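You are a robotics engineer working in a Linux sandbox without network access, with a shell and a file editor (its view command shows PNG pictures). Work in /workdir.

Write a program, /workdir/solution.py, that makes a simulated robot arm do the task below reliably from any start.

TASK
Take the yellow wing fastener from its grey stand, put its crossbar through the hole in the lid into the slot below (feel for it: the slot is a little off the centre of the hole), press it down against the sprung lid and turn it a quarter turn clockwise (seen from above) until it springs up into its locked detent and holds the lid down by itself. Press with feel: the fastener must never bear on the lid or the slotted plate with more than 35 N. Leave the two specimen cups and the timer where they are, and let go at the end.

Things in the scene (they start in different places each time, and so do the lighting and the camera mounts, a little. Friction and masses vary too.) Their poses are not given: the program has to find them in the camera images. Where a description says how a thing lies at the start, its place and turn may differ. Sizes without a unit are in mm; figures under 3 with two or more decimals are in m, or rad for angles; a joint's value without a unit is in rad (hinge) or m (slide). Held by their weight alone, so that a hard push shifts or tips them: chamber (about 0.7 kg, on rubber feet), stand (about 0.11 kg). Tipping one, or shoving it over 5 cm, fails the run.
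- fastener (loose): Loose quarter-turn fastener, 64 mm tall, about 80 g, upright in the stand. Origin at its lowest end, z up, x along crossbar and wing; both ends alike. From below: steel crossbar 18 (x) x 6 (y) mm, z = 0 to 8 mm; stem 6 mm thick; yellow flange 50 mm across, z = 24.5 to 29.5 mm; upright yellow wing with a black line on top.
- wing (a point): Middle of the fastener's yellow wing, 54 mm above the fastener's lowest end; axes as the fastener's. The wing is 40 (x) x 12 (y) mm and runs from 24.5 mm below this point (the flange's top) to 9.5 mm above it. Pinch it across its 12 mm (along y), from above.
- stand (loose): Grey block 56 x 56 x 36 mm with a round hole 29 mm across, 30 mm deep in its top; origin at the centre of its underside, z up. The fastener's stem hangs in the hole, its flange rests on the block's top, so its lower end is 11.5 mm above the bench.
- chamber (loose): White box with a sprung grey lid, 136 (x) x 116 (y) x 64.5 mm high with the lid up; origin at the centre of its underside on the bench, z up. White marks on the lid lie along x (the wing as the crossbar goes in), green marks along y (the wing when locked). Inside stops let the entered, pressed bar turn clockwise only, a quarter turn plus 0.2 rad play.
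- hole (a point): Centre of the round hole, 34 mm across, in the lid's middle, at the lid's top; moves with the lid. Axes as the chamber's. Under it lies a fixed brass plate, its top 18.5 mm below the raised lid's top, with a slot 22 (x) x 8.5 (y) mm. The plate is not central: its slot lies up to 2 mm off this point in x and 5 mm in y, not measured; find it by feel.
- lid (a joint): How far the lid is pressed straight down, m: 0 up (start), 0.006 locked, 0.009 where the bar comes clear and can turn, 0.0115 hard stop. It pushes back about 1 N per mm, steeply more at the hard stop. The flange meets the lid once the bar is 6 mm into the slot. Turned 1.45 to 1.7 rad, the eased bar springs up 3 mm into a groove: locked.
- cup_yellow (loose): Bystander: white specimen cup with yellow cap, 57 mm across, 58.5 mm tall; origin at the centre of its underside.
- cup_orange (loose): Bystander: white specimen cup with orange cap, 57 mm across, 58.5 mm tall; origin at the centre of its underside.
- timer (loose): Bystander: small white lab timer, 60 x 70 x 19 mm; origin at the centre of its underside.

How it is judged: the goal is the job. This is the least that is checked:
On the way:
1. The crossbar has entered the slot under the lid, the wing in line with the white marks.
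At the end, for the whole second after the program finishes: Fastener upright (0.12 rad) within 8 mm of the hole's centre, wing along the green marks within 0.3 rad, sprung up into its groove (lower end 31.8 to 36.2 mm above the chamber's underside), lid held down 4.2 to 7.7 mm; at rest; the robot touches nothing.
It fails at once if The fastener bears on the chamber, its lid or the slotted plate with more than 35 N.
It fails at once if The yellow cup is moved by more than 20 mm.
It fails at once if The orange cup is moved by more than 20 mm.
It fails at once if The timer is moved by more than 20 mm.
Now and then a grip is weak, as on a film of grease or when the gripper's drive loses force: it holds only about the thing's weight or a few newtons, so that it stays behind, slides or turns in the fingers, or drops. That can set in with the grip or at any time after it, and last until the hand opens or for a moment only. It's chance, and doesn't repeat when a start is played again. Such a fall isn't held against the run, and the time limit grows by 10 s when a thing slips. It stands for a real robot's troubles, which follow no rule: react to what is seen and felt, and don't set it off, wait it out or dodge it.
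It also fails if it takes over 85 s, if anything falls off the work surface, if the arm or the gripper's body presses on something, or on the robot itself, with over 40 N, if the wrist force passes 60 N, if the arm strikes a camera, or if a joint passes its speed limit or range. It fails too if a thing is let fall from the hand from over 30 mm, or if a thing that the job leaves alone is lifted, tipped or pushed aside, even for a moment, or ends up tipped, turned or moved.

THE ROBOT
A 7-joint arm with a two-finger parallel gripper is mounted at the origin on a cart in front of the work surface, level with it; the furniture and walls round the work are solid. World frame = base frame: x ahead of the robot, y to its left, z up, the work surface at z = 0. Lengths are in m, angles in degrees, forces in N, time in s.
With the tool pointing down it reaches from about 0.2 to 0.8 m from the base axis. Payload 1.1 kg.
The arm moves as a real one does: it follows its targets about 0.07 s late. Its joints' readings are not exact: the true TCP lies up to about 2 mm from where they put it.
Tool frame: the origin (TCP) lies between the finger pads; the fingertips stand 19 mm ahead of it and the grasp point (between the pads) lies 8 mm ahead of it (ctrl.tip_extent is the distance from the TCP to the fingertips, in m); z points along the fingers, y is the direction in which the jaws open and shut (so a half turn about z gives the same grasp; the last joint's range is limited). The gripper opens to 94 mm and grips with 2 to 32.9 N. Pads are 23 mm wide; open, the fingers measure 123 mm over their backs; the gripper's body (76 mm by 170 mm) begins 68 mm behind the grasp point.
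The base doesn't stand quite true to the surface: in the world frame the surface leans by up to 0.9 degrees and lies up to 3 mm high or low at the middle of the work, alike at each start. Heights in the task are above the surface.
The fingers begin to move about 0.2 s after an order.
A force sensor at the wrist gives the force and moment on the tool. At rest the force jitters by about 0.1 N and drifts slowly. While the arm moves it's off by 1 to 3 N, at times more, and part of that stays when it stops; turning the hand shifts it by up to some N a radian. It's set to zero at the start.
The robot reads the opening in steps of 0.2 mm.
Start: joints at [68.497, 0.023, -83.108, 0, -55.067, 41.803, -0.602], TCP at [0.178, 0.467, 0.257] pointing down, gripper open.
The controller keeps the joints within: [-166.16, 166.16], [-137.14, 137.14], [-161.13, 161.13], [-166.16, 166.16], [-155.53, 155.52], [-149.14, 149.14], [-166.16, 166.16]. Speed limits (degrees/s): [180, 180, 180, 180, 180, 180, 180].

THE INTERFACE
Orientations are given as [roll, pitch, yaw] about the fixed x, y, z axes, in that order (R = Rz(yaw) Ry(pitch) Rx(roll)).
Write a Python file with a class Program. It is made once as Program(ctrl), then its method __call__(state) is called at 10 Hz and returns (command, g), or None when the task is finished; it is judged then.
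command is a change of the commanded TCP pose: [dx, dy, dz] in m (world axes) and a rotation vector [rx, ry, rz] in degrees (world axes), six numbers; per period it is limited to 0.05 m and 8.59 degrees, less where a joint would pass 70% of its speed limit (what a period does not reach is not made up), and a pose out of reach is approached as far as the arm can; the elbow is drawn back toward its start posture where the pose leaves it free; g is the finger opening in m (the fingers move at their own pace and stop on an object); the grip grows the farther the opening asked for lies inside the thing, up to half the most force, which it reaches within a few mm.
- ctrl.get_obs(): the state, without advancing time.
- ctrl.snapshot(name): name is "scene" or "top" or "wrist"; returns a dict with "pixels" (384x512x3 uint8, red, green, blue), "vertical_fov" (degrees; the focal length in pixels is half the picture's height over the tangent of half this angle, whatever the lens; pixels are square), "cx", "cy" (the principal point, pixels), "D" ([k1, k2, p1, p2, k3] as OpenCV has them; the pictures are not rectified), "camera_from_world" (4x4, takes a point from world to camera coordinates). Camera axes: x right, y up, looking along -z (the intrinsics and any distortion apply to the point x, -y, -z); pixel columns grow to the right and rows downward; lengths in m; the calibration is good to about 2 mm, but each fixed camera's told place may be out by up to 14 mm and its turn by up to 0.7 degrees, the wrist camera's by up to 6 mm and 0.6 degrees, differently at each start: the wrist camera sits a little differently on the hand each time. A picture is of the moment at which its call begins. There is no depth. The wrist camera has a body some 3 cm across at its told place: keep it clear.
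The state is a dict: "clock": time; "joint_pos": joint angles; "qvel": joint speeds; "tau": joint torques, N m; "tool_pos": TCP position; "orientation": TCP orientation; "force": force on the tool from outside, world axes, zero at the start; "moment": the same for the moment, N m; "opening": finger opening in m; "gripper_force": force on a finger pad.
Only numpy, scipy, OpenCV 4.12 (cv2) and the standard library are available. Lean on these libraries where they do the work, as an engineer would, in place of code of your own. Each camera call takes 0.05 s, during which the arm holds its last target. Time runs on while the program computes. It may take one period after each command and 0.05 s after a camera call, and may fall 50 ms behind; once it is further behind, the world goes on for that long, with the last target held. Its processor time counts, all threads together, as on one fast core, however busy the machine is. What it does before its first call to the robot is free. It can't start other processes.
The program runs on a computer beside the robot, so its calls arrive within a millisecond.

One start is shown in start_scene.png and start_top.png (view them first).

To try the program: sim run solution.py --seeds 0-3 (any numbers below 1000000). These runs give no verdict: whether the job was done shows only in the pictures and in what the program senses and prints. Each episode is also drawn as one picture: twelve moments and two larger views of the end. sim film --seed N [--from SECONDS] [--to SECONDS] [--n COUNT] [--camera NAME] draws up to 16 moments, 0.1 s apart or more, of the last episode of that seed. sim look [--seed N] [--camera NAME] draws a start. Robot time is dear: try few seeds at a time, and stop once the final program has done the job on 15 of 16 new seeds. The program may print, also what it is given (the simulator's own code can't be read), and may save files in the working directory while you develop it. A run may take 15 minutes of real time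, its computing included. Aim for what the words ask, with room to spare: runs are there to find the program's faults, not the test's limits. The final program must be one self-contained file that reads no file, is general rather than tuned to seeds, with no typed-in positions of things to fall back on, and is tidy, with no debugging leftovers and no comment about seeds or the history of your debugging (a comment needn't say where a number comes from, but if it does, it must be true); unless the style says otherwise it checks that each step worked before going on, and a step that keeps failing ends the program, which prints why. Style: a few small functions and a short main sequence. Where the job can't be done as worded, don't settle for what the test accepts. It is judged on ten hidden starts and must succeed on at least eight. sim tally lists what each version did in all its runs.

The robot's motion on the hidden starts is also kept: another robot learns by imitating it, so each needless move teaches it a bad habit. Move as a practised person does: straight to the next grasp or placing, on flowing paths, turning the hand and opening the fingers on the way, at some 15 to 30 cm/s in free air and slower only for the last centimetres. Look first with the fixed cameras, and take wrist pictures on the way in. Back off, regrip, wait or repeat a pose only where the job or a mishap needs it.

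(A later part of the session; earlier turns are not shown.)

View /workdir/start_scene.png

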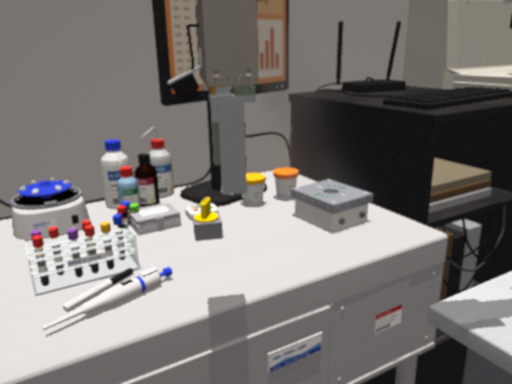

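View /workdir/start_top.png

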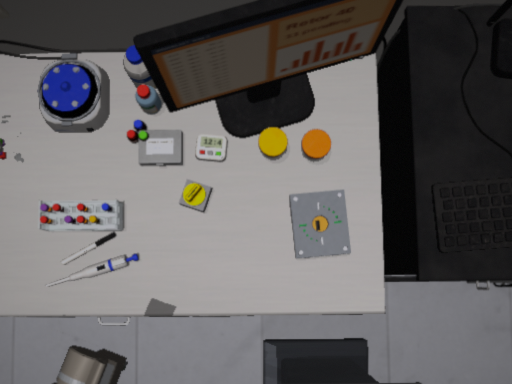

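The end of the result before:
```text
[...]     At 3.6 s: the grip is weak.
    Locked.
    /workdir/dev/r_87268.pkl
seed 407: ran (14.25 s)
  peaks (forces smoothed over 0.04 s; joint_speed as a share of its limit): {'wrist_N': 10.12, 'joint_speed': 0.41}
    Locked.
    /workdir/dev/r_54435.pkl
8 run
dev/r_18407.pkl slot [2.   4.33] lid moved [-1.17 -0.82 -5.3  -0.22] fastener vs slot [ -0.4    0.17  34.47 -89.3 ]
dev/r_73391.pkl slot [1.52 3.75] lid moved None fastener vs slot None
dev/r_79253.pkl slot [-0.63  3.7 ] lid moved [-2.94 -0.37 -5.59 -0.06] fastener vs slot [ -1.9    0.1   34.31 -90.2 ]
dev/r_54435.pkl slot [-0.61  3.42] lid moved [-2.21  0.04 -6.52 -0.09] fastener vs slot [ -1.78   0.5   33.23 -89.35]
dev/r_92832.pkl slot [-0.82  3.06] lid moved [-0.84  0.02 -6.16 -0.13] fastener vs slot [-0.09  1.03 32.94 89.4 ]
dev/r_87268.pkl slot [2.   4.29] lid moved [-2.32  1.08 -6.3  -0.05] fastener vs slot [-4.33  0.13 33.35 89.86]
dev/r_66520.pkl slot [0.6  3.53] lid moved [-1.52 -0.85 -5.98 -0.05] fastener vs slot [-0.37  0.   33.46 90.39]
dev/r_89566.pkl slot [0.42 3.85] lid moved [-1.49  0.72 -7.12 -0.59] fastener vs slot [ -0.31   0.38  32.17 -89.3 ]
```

```bash
cd /workdir && cat dev/show.py dev/logger.py; python3 dev/show.py dev/r_73391.pkl 2 11.5; python3 dev/show.py dev/r_87268.pkl 2.5 8
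```

```bash
cd /workdir && sim film --seed 403 --from 2.6 --to 8 --n 16 --camera wrist
```

```text
import pickle,sys,numpy as np
np.set_printoptions(precision=2,suppress=True,linewidth=200,floatmode='fixed')
log,shots=pickle.load(open(sys.argv[1],'rb')); a=float(sys.argv[2]); b=float(sys.argv[3]) if len(sys.argv)>3 else 999
for st,t,g in log:
    if a<=st['clock']<=b: print('%5.2f'%st['clock'],t[:3]*1000,'%.1f'%np.degrees(t[3]),st['tool_pos']*1000,'%.1f'%(st['orientation'][2]%360-360),'F',st['force'],'M',st['moment'],'%.1f %.1f'%(st['opening']*1000,st['gripper_force']))


import pickle as _pk, time as _tm
_Base = Program
class _Ctrl:
    def __init__(s, c): s.c=c; s.tip_extent=c.tip_extent; s.shots=[]
    def get_obs(s): return s.c.get_obs()
    def snapshot(s, n):
        st=s.c.get_obs(); r=s.c.snapshot(n); s.shots.append((n,st,r)); return r
class Program(_Base):
    def __init__(s, ctrl):
        s._c=_Ctrl(ctrl); _Base.__init__(s, s._c); s._log=[]
    def __call__(s, st):
        r=None
        try:
            r=_Base.__call__(s, st)
            s._log.append((st, np.array(s.target), s.fingers))
        finally:
            if r is None:
                s._c.snapshot('top'); s._c.snapshot('scene'); s._c.snapshot('wrist')
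                name='/workdir/dev/r_%d.pkl'%(s._c.shots[0][2]['pixels'].sum()%100000)
                _pk.dump((s._log,s._c.shots),open(name,'wb')); print(name)
        return r
 2.00 [535.31 421.58 114.41] -178.9 [528.98 420.52 126.73] -177.5 F [ 0.76  0.16 -0.82] M [ 0.03 -0.03 -0.01] 42.0 0.0
 2.10 [535.37 421.57 106.43] -178.9 [533.97 421.60 119.54] -178.6 F [ 0.52  0.05 -0.88] M [ 0.04 -0.04 -0.01] 42.0 0.0
 2.20 [537.58 421.63  97.08] -178.8 [536.00 421.93 113.60] -178.9 F [-0.03 -0.07 -0.63] M [ 0.02 -0.02 -0.02] 42.0 0.0
 2.35 [543.16 421.77  87.01] -178.5 [538.58 423.94 108.41] -179.0 F [1.05 0.30 0.45] M [ 0.00 -0.02 -0.00] 42.0 0.0
 2.45 [549.50 421.93  77.28] -178.2 [541.02 423.77  98.06] -178.8 F [0.65 1.14 0.03] M [ 0.02 -0.00  0.01] 42.0 0.0
 2.55 [553.64 422.04  68.98] -178.0 [544.07 421.39  82.69] -178.5 F [ 0.23  0.92 -1.94] M [-0.01  0.00 -0.01] 42.0 0.0
 2.65 [554.21 422.06  62.89] -178.0 [548.40 420.03  70.16] -178.2 F [ 1.09  0.11 -1.12] M [ 0.02 -0.02 -0.00] 42.0 0.0
 2.75 [554.21 422.06  59.28] -178.0 [552.61 420.72  63.65] -178.1 F [ 0.71  0.06 -0.73] M [ 0.02 -0.04 -0.01] 42.0 0.0
 2.85 [554.21 422.06  58.35] -178.0 [554.04 421.61  60.77] -178.1 F [ 0.40 -0.34 -0.19] M [ 0.01 -0.02 -0.01] 42.0 0.0
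 2.95 [554.21 422.06  58.35] -178.0 [555.03 422.35  60.17] -178.1 F [ 0.58  0.01 -0.15] M [ 0.02 -0.02  0.00] 42.0 0.0
 3.05 [554.21 422.06  58.35] -178.0 [555.27 422.52  60.17] -178.1 F [ 0.48  0.01 -0.12] M [ 0.01 -0.01 -0.01] 42.0 0.0
 3.15 [554.21 422.06  58.35] -178.0 [555.32 422.57  60.15] -178.1 F [ 0.46 -0.05 -0.14] M [ 0.00 -0.00 -0.00] 42.0 0.0
 3.25 [554.21 422.06  58.35] -178.0 [555.38 422.60  60.15] -178.1 F [ 0.54 -0.16 -0.19] M [-0.00 -0.01  0.00] 29.3 0.0
 3.35 [554.21 422.06  61.85] -178.0 [555.44 422.65  60.22] -178.1 F [ 0.18 -0.76  0.65] M [-0.12 -0.01 -0.00] 11.9 16.4
 3.45 [554.81 422.51  64.95] -178.0 [555.49 422.68  60.21] -178.1 F [0.69 0.13 1.49] M [-0.02 -0.06  0.00] 11.9 16.4
 3.55 [554.21 422.06  63.45] -178.0 [555.11 422.39  60.52] -178.1 F [ 0.41  0.29 -1.32] M [ 0.01 -0.03 -0.01] 11.9 6.4
 3.65 [554.21 422.06  61.95] -178.0 [554.95 422.29  61.80] -178.1 F [ 0.35  0.47 -0.08] M [ 0.06 -0.07  0.01] 11.9 5.2
 3.75 [554.21 422.06  60.45] -178.0 [554.83 422.19  61.79] -178.1 F [0.47 0.70 0.33] M [ 0.06 -0.05  0.00] 11.9 5.2
 3.85 [554.21 422.06  58.95] -178.0 [554.85 422.17  61.72] -178.1 F [-0.16  0.00  0.44] M [-0.07  0.03 -0.01] 11.9 5.2
 3.95 [554.21 422.06  57.45] -178.0 [555.32 422.56  61.70] -178.1 F [ 0.23 -0.05 -0.02] M [-0.05  0.04 -0.01] 11.9 5.2
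 4.05 [554.21 422.06  55.95] -178.0 [555.84 422.92  61.71] -178.1 F [-0.02 -0.07  0.07] M [-0.06  0.05  0.00] 11.9 5.2
 4.15 [554.21 422.06  54.45] -178.0 [556.29 423.27  61.69] -178.1 F [ 0.34 -0.12  0.62] M [-0.06  0.01 -0.01] 11.9 5.2
 4.25 [554.21 422.06  54.45] -178.0 [555.95 423.04  60.44] -178.1 F [0.68 0.46 0.58] M [ 0.08 -0.04 -0.00] 11.9 5.2
 4.35 [554.21 422.06  54.45] -178.0 [555.15 422.45  58.35] -178.1 F [0.46 0.94 7.60] M [ 0.02 -0.07  0.01] 11.9 16.4
 4.45 [554.21 422.06  54.45] -178.0 [555.19 422.48  58.38] -178.1 F [-0.85  0.49  7.20] M [-0.11  0.23 -0.01] 11.9 16.5
 4.55 [554.21 422.06  54.45] -178.0 [554.92 422.36  57.17] -178.1 F [0.74 1.28 3.28] M [ 0.12 -0.00  0.01] 24.6 1.4
 4.65 [554.21 422.06  54.45] -178.0 [555.28 422.58  57.05] -178.1 F [-0.13  1.53  2.09] M [ 0.15  0.03 -0.01] 39.2 1.0
 4.75 [554.21 422.06  55.76] -178.0 [555.21 422.58  56.87] -178.1 F [-1.11  1.48  6.86] M [ 0.01  0.26 -0.03] 41.6 3.4
 4.85 [554.21 422.06  57.93] -178.0 [555.21 422.55  56.87] -178.1 F [-1.27  1.21  6.89] M [ 0.00  0.30 -0.03] 42.0 3.4
 4.95 [554.21 422.06  58.35] -178.0 [555.18 422.56  56.85] -178.1 F [-1.41  1.30  6.85] M [ 0.01  0.30 -0.04] 42.0 3.4
 5.05 [554.21 422.06  58.35] -178.0 [555.15 422.48  56.84] -178.1 F [-0.78  1.12  6.32] M [-0.01  0.18 -0.01] 42.0 3.2
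 5.15 [554.21 422.06  58.35] -178.0 [555.12 422.47  56.82] -178.1 F [-0.70  1.24  6.24] M [ 0.01  0.16 -0.02] 42.0 3.1
 5.25 [554.21 422.06  58.35] -178.0 [555.13 422.48  56.85] -178.1 F [-0.54  1.21  6.45] M [ 0.00  0.16 -0.01] 42.0 3.2
 5.35 [554.21 422.06  58.35] -178.0 [555.03 422.10  56.99] -178.1 F [ 1.71 -2.73 11.40] M [-0.86 -0.09  0.01] 29.5 5.6
 5.45 [554.21 422.06  61.85] -178.0 [554.98 422.42  57.07] -178.1 F [ 0.10  1.42 11.30] M [0.29 0.07 0.00] 11.9 24.0
 5.55 [554.81 422.51  64.95] -178.0 [555.03 422.38  57.07] -178.1 F [ 0.46  2.30 10.72] M [ 0.21  0.06 -0.01] 11.9 24.1
 5.65 [554.21 422.06  63.45] -178.0 [554.55 421.95  57.11] -178.1 F [1.49 0.62 1.53] M [ 0.07 -0.16  0.02] 11.9 22.5
 5.75 [554.21 422.06  61.95] -178.0 [553.18 420.93  57.15] -178.1 F [1.52 0.36 1.96] M [ 0.09 -0.25  0.02] 11.9 21.2
 5.85 [554.21 422.06  60.45] -178.0 [553.09 420.88  57.15] -178.1 F [1.70 0.70 2.63] M [ 0.12 -0.31  0.00] 11.9 21.1
 5.95 [554.21 422.06  58.95] -178.0 [552.93 420.75  57.20] -178.1 F [1.18 0.44 0.94] M [ 0.08 -0.18 -0.00] 11.9 21.2
 6.05 [554.21 422.06  57.45] -178.0 [552.86 420.70  57.18] -178.1 F [ 0.02 -0.30  2.07] M [-0.06  0.01 -0.00] 11.9 21.3
 6.15 [554.21 422.06  55.95] -178.0 [553.32 421.03  57.16] -178.1 F [-0.10 -0.23  2.07] M [-0.08  0.05 -0.01] 11.9 21.4
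 6.25 [554.21 422.06  54.45] -178.0 [553.82 421.42  57.13] -178.1 F [ 0.17 -0.02  1.53] M [-0.09  0.04 -0.02] 11.9 21.5
 6.35 [554.21 422.06  54.45] -178.0 [554.26 421.74  57.10] -178.1 F [-0.02 -0.04  1.29] M [-0.12  0.06 -0.01] 11.9 21.7
 6.45 [554.21 422.06  54.45] -178.0 [554.50 421.94  57.13] -178.1 F [ 0.09 -0.23  1.64] M [-0.14  0.09 -0.00] 11.9 21.9
 6.55 [554.21 422.06  54.45] -178.0 [554.57 421.99  57.12] -178.1 F [ 0.02 -0.34  1.93] M [-0.13  0.09 -0.01] 11.9 21.9
 6.65 [554.81 422.51  57.27] -178.0 [555.52 422.72  57.31] -178.1 F [0.47 0.88 0.83] M [ 0.10 -0.03 -0.00] 24.6 0.4
 6.75 [556.00 423.42  65.28] -178.0 [555.53 422.76  57.29] -178.1 F [0.42 0.75 0.38] M [ 0.11 -0.00  0.01] 39.2 0.3
 6.85 [556.60 423.87  77.26] -178.0 [555.07 422.37  58.94] -178.1 F [ 0.64 -0.09 -0.37] M [ 0.01 -0.00 -0.01] 41.6 0.0
 6.95 [556.00 423.42  91.40] -178.0 [556.41 423.36  66.49] -178.1 F [ 0.50  0.09 -0.57] M [ 0.03 -0.02  0.00] 42.0 0.0
 7.05 [553.16 422.45 105.54] -178.0 [556.60 423.53  79.67] -178.1 F [ 0.15  0.45 -1.75] M [ 0.03 -0.02 -0.01] 42.0 0.0
 7.15 [548.04 421.84 117.52] -178.0 [556.01 423.07  95.95] -178.1 F [0.02 1.24 0.13] M [ 0.02 -0.05 -0.00] 42.0 0.0
 7.25 [541.85 421.63 125.53] -178.0 [553.05 422.00 111.23] -178.0 F [ 0.76  0.59 -0.40] M [-0.01 -0.04 -0.01] 42.0 0.0
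 7.35 [535.63 421.41 128.35] -178.0 [549.18 423.29 125.62] -178.0 F [0.19 1.12 0.00] M [ 0.02 -0.03 -0.00] 42.0 0.0
 7.45 [531.02 421.25 128.35] -178.0 [542.86 423.78 133.35] -178.0 F [ 0.18 -0.06  0.42] M [ 0.03 -0.03 -0.00] 42.0 0.0
 7.55 [529.23 421.19 128.35] -178.0 [535.06 422.54 132.78] -178.0 F [0.54 0.45 0.33] M [ 0.03 -0.00 -0.01] 42.0 0.0
 7.65 [529.23 421.19 128.35] -178.0 [530.27 421.82 130.40] -178.0 F [-0.41  0.28 -0.35] M [ 0.01 -0.00 -0.00] 42.0 0.0
 7.75 [529.25 420.40 128.37] -178.0 [528.94 421.67 129.36] -178.0 F [0.77 0.21 0.03] M [ 0.01 -0.04 -0.01] 42.0 0.0
 7.90 [529.32 418.29 128.45] -178.0 [529.13 421.78 129.31] -178.0 F [0.87 0.12 0.02] M [ 0.02 -0.05  0.00] 42.0 0.0
 8.00 [529.41 415.55 128.54] -178.0 [528.59 421.37 128.81] -178.0 F [ 0.95 -0.14 -0.29] M [ 0.02 -0.03  0.00] 42.0 0.0
 8.10 [529.48 413.09 128.63] -178.0 [527.32 420.36 128.88] -177.8 F [ 0.21  0.07 -0.26] M [ 0.02 -0.04 -0.01] 42.0 0.0
 8.20 [529.53 411.71 128.67] -178.0 [526.51 418.79 129.27] -177.7 F [ 0.55  0.40 -0.32] M [ 0.03 -0.03 -0.01] 42.0 0.0
 8.30 [529.53 411.58 128.68] -178.0 [527.37 415.76 129.59] -177.8 F [ 0.65 -0.19 -0.70] M [-0.01 -0.02  0.00] 42.0 0.0
 8.40 [529.53 411.58 128.68] -178.0 [528.40 413.58 129.67] -177.9 F [0.69 0.07 0.01] M [ 0.02 -0.02 -0.01] 42.0 0.0
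 8.50 [529.53 411.58 128.67] -178.0 [529.07 412.71 129.66] -178.0 F [ 0.50  0.11 -0.06] M [ 0.01 -0.03 -0.00] 42.0 0.0
 8.65 [529.53 411.60 128.64] -178.0 [529.50 412.18 129.65] -178.0 F [ 0.51  0.03 -0.34] M [ 0.01 -0.02  0.00] 42.0 0.0
 8.75 [529.53 411.61 128.61] -178.0 [529.59 412.03 129.64] -178.0 F [ 0.72  0.34 -0.00] M [ 0.03 -0.03  0.00] 42.0 0.0
 8.85 [529.53 411.62 128.58] -178.0 [529.64 411.97 129.64] -178.0 F [ 0.67  0.20 -0.14] M [ 0.02 -0.03  0.00] 42.0 0.0
 8.95 [529.53 411.63 128.57] -178.0 [529.64 411.95 129.63] -178.0 F [ 0.56  0.16 -0.17] M [ 0.02 -0.02 -0.00] 42.0 0.0
 9.05 [529.53 411.63 128.57] -178.0 [529.66 411.97 129.64] -178.0 F [ 0.59  0.25 -0.20] M [ 0.02 -0.03  0.00] 42.0 0.0
 9.15 [529.53 411.63 128.57] -178.0 [529.65 411.96 129.64] -178.0 F [ 0.65  0.22 -0.17] M [ 0.01 -0.03 -0.01] 42.0 0.0
 9.30 [529.53 411.62 128.54] -178.0 [529.64 411.96 129.63] -178.0 F [ 0.60  0.10 -0.21] M [ 0.02 -0.03 -0.00] 42.0 0.0
 9.40 [529.52 411.61 128.51] -178.0 [529.64 411.96 129.64] -178.0 F [ 0.66  0.27 -0.20] M [ 0.03 -0.03 -0.01] 42.0 0.0
 9.50 [529.52 411.61 128.48] -178.0 [529.64 411.95 129.64] -178.0 F [ 0.60  0.19 -0.20] M [ 0.01 -0.03 -0.01] 42.0 0.0
 9.60 [529.52 411.61 128.47] -178.0 [529.65 411.96 129.65] -178.0 F [ 0.69  0.10 -0.17] M [ 0.00 -0.02 -0.00] 42.0 0.0
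 9.70 [529.52 411.61 128.47] -178.0 [529.63 411.93 129.60] -178.0 F [1.03 0.47 0.00] M [ 0.01 -0.04 -0.01] 42.0 0.0
 9.80 [529.52 411.61 128.47] -178.0 [529.25 411.68 129.03] -178.0 F [ 0.46  0.29 -0.11] M [ 0.02 -0.02  0.00] 42.0 0.0
 2.55 [569.05 420.63  72.97] -187.6 [561.65 422.46  92.37] -187.4 F [ 1.06 -0.39  0.25] M [0.05 0.02 0.02] 42.0 0.0
 2.65 [569.59 420.57  66.08] -187.6 [565.24 420.00  77.12] -187.6 F [ 0.88 -0.92 -0.69] M [0.00 0.02 0.01] 42.0 0.0
 2.75 [569.59 420.57  61.69] -187.6 [567.91 419.23  67.32] -187.7 F [ 0.44 -0.66 -0.15] M [0.02 0.01 0.02] 42.0 0.0
 2.85 [569.59 420.57  59.95] -187.6 [569.92 420.46  64.17] -187.7 F [ 0.17 -0.75 -0.05] M [0.03 0.02 0.01] 42.0 0.0
 2.95 [569.59 420.57  59.95] -187.6 [571.17 421.37  63.29] -187.7 F [ 0.67 -0.57  0.09] M [0.03 0.02 0.01] 42.0 0.0
 3.05 [569.59 420.57  59.95] -187.6 [571.52 421.63  63.01] -187.7 F [ 0.39 -0.52  0.30] M [0.03 0.00 0.01] 42.0 0.0
 3.15 [569.59 420.57  59.95] -187.6 [571.05 421.25  62.25] -187.7 F [ 0.03 -0.61  0.04] M [0.03 0.02 0.01] 42.0 0.0
 3.25 [569.59 420.57  59.95] -187.6 [570.73 421.05  61.74] -187.7 F [ 0.02 -0.40  0.28] M [0.02 0.01 0.00] 29.3 0.0
 3.35 [569.59 420.57  63.45] -187.6 [570.72 421.01  61.67] -187.7 F [-0.42 -1.53  1.95] M [-0.16  0.08 -0.01] 11.9 16.4
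 3.45 [570.19 421.02  66.50] -187.6 [570.78 421.06  61.65] -187.7 F [ 0.48 -0.09  2.84] M [-0.01 -0.05  0.01] 11.9 16.4
 3.55 [571.40 421.91  75.17] -187.6 [570.13 420.64  61.57] -187.7 F [ 0.15  0.14 -0.29] M [ 0.02 -0.04  0.00] 11.9 8.9
 3.65 [569.59 420.57  70.95] -187.6 [568.27 419.27  63.45] -187.7 F [ 0.84 -1.20 -2.15] M [-0.00  0.06  0.02] 11.9 7.8
 3.75 [569.59 420.57  69.45] -187.6 [569.64 420.25  68.23] -187.7 F [-0.16 -0.42 -0.20] M [ 0.02 -0.03 -0.00] 11.9 7.8
 3.85 [569.59 420.57  67.95] -187.6 [570.62 420.97  69.52] -187.7 F [ 0.23 -0.12 -0.58] M [-0.00  0.01 -0.01] 11.9 7.8
 3.95 [569.59 420.57  66.45] -187.6 [571.18 421.37  69.81] -187.7 F [ 0.16 -0.20  0.79] M [-0.06  0.01  0.00] 11.9 7.8
 4.05 [569.59 420.57  64.95] -187.6 [570.96 421.21  68.94] -187.7 F [0.46 0.04 0.86] M [ 0.07 -0.00  0.02] 11.9 7.8
 4.15 [569.59 420.57  63.45] -187.6 [570.37 420.79  67.47] -187.7 F [ 0.35 -0.13  0.62] M [ 0.08 -0.01  0.00] 11.9 7.8
 4.25 [569.59 420.57  61.95] -187.6 [569.94 420.50  66.26] -187.7 F [ 0.47 -0.43  0.49] M [ 0.08 -0.02  0.01] 11.9 7.8
 4.35 [569.59 420.57  60.45] -187.6 [569.73 420.33  65.36] -187.7 F [0.19 0.03 0.58] M [ 0.08 -0.01  0.02] 11.9 7.8
 4.45 [569.59 420.57  58.95] -187.6 [569.78 420.33  64.59] -187.7 F [ 0.20 -0.98  0.68] M [-0.11  0.06  0.02] 11.9 7.8
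 4.55 [569.59 420.57  57.45] -187.6 [570.16 420.61  63.99] -187.7 F [ 0.03 -0.78  0.70] M [-0.10  0.07  0.02] 11.9 7.8
 4.65 [569.59 420.57  55.95] -187.6 [570.63 420.95  63.27] -187.7 F [ 0.24 -0.50  1.04] M [-0.13  0.05  0.01] 11.9 7.8
 4.75 [569.59 420.57  55.95] -187.6 [570.70 421.03  60.72] -187.7 F [ 0.38 -0.43  1.40] M [-0.01  0.02  0.02] 11.9 7.8
 4.85 [569.59 420.57  55.95] -187.6 [570.53 420.89  58.24] -187.7 F [0.42 0.18 0.68] M [ 0.06 -0.01  0.02] 11.9 7.8
 4.95 [569.59 420.57  55.95] -187.6 [570.32 420.75  57.37] -187.7 F [ 0.46 -0.18  1.00] M [0.07 0.01 0.01] 11.9 7.8
 5.05 [569.59 420.57  55.95] -187.6 [570.29 420.75  57.04] -187.7 F [ 0.12 -0.03  1.72] M [0.10 0.03 0.00] 24.6 0.7
 5.15 [569.59 420.57  55.95] -187.6 [570.28 420.73  57.02] -187.7 F [ 0.30 -0.28  0.64] M [0.09 0.00 0.02] 39.2 0.3
 5.25 [569.59 420.57  57.30] -187.6 [570.28 420.75  57.00] -187.7 F [0.50 0.07 1.13] M [0.13 0.00 0.01] 41.6 0.4
 5.35 [569.59 420.57  59.51] -187.6 [570.27 420.73  56.98] -187.7 F [0.46 0.22 1.05] M [ 0.13 -0.00  0.01] 42.0 0.4
 5.45 [569.59 420.57  59.93] -187.6 [570.28 420.74  56.99] -187.7 F [0.51 0.05 0.99] M [0.13 0.01 0.01] 42.0 0.4
 5.55 [569.59 420.57  59.93] -187.6 [569.94 420.49  56.98] -187.7 F [ 0.63 -0.36  0.83] M [ 0.07 -0.04  0.03] 42.0 0.2
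 5.65 [569.59 420.57  59.93] -187.6 [569.43 420.13  56.91] -187.7 F [ 0.84 -0.11  0.70] M [ 0.10 -0.06  0.01] 42.0 0.4
 5.75 [569.59 420.57  59.93] -187.6 [569.08 419.85  56.87] -187.7 F [ 1.13 -0.13  1.18] M [ 0.12 -0.08  0.03] 42.0 0.6
 5.85 [569.59 420.57  59.93] -187.6 [568.16 419.08  56.80] -187.7 F [-0.11 -2.19  3.53] M [-0.31  0.09  0.01] 29.3 2.0
 5.95 [569.59 420.57  63.43] -187.6 [568.30 419.25  57.04] -187.7 F [-0.10 -1.30  0.26] M [-0.09  0.08 -0.03] 11.9 16.4
 6.05 [570.19 421.02  66.48] -187.6 [568.54 419.49  57.69] -187.7 F [ 0.28 -0.17 -1.47] M [ 0.08 -0.00  0.01] 11.9 16.4
 6.15 [571.40 421.91  75.16] -187.6 [568.86 419.67  61.38] -187.7 F [ 0.90 -0.66 -0.91] M [0.02 0.02 0.01] 11.9 16.4
 6.25 [572.00 422.36  88.15] -187.6 [570.09 420.56  67.84] -187.7 F [ 0.65 -1.07 -1.31] M [ 0.00  0.02 -0.01] 11.9 16.4
 6.35 [571.40 421.91 103.47] -187.6 [571.47 421.60  78.92] -187.7 F [-0.30 -0.35 -0.86] M [0.03 0.01 0.00] 11.9 16.4
 6.45 [569.69 418.81 118.79] -187.6 [572.20 422.11  93.96] -187.7 F [ 1.33 -0.20 -1.74] M [0.05 0.01 0.02] 11.9 16.4
 6.55 [567.57 411.79 131.77] -187.4 [571.33 421.47 110.39] -187.6 F [-0.15 -0.20 -2.16] M [ 0.04 -0.00  0.01] 11.9 16.4
 6.65 [565.09 401.03 140.45] -187.2 [568.43 419.37 126.16] -187.3 F [-0.13 -1.01 -1.47] M [0.01 0.03 0.01] 11.9 16.4
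 6.75 [561.71 386.37 143.50] -186.8 [566.57 415.26 141.72] -186.8 F [-0.05 -0.22 -0.12] M [ 0.11 -0.00  0.01] 11.9 16.4
 6.85 [557.53 368.19 143.50] -186.4 [563.14 402.20 148.46] -186.6 F [-0.36 -0.59 -1.81] M [0.05 0.01 0.02] 11.9 16.4
 6.95 [552.64 346.97 143.50] -185.9 [559.48 385.87 149.74] -186.2 F [-1.04 -0.46 -1.94] M [0.04 0.01 0.01] 11.9 16.4
 7.05 [547.18 323.28 143.50] -185.4 [554.96 366.36 149.22] -185.8 F [-2.11  0.58 -0.79] M [0.01 0.03 0.01] 11.9 16.4
 7.15 [541.30 297.74 143.50] -184.8 [549.94 344.20 149.05] -185.3 F [-0.97  0.81 -1.28] M [0.05 0.01 0.01] 11.9 16.4
 7.25 [535.15 271.03 143.50] -184.2 [544.57 319.81 149.18] -184.7 F [ 1.20 -2.06  0.16] M [ 0.04  0.00 -0.01] 11.9 16.4
 7.35 [528.89 243.84 143.50] -183.6 [538.81 293.77 149.27] -184.1 F [ 1.30 -1.50 -2.40] M [0.03 0.02 0.01] 11.9 16.4
 7.45 [522.68 216.91 143.50] -183.0 [532.85 266.80 149.34] -183.5 F [-0.43  0.57 -1.07] M [ 0.03  0.02 -0.00] 11.9 16.4
 7.55 [516.70 190.93 143.50] -182.4 [526.83 239.56 149.39] -182.8 F [ 1.66  0.49 -2.90] M [ 0.02  0.02 -0.01] 11.9 16.4
 7.65 [511.10 166.60 143.50] -181.8 [520.90 212.84 149.41] -182.2 F [ 2.27  0.73 -0.41] M [-0.00  0.03  0.01] 11.9 16.4
 7.75 [506.02 144.56 143.50] -181.3 [515.26 187.30 149.42] -181.7 F [-0.10 -0.54 -2.17] M [0.01 0.03 0.00] 11.9 16.4
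 7.85 [501.30 124.86 143.55] -180.9 [510.04 163.59 149.40] -181.2 F [-1.15 -0.61 -0.41] M [0.00 0.03 0.02] 11.9 16.4
 8.00 [496.89 107.72 143.67] -180.6 [505.90 141.07 148.84] -180.7 F [ 0.23  0.04 -1.95] M [ 0.10 -0.05  0.00] 11.9 16.4
```

```text
picture: /workdir/pics/part_4_403.png
```

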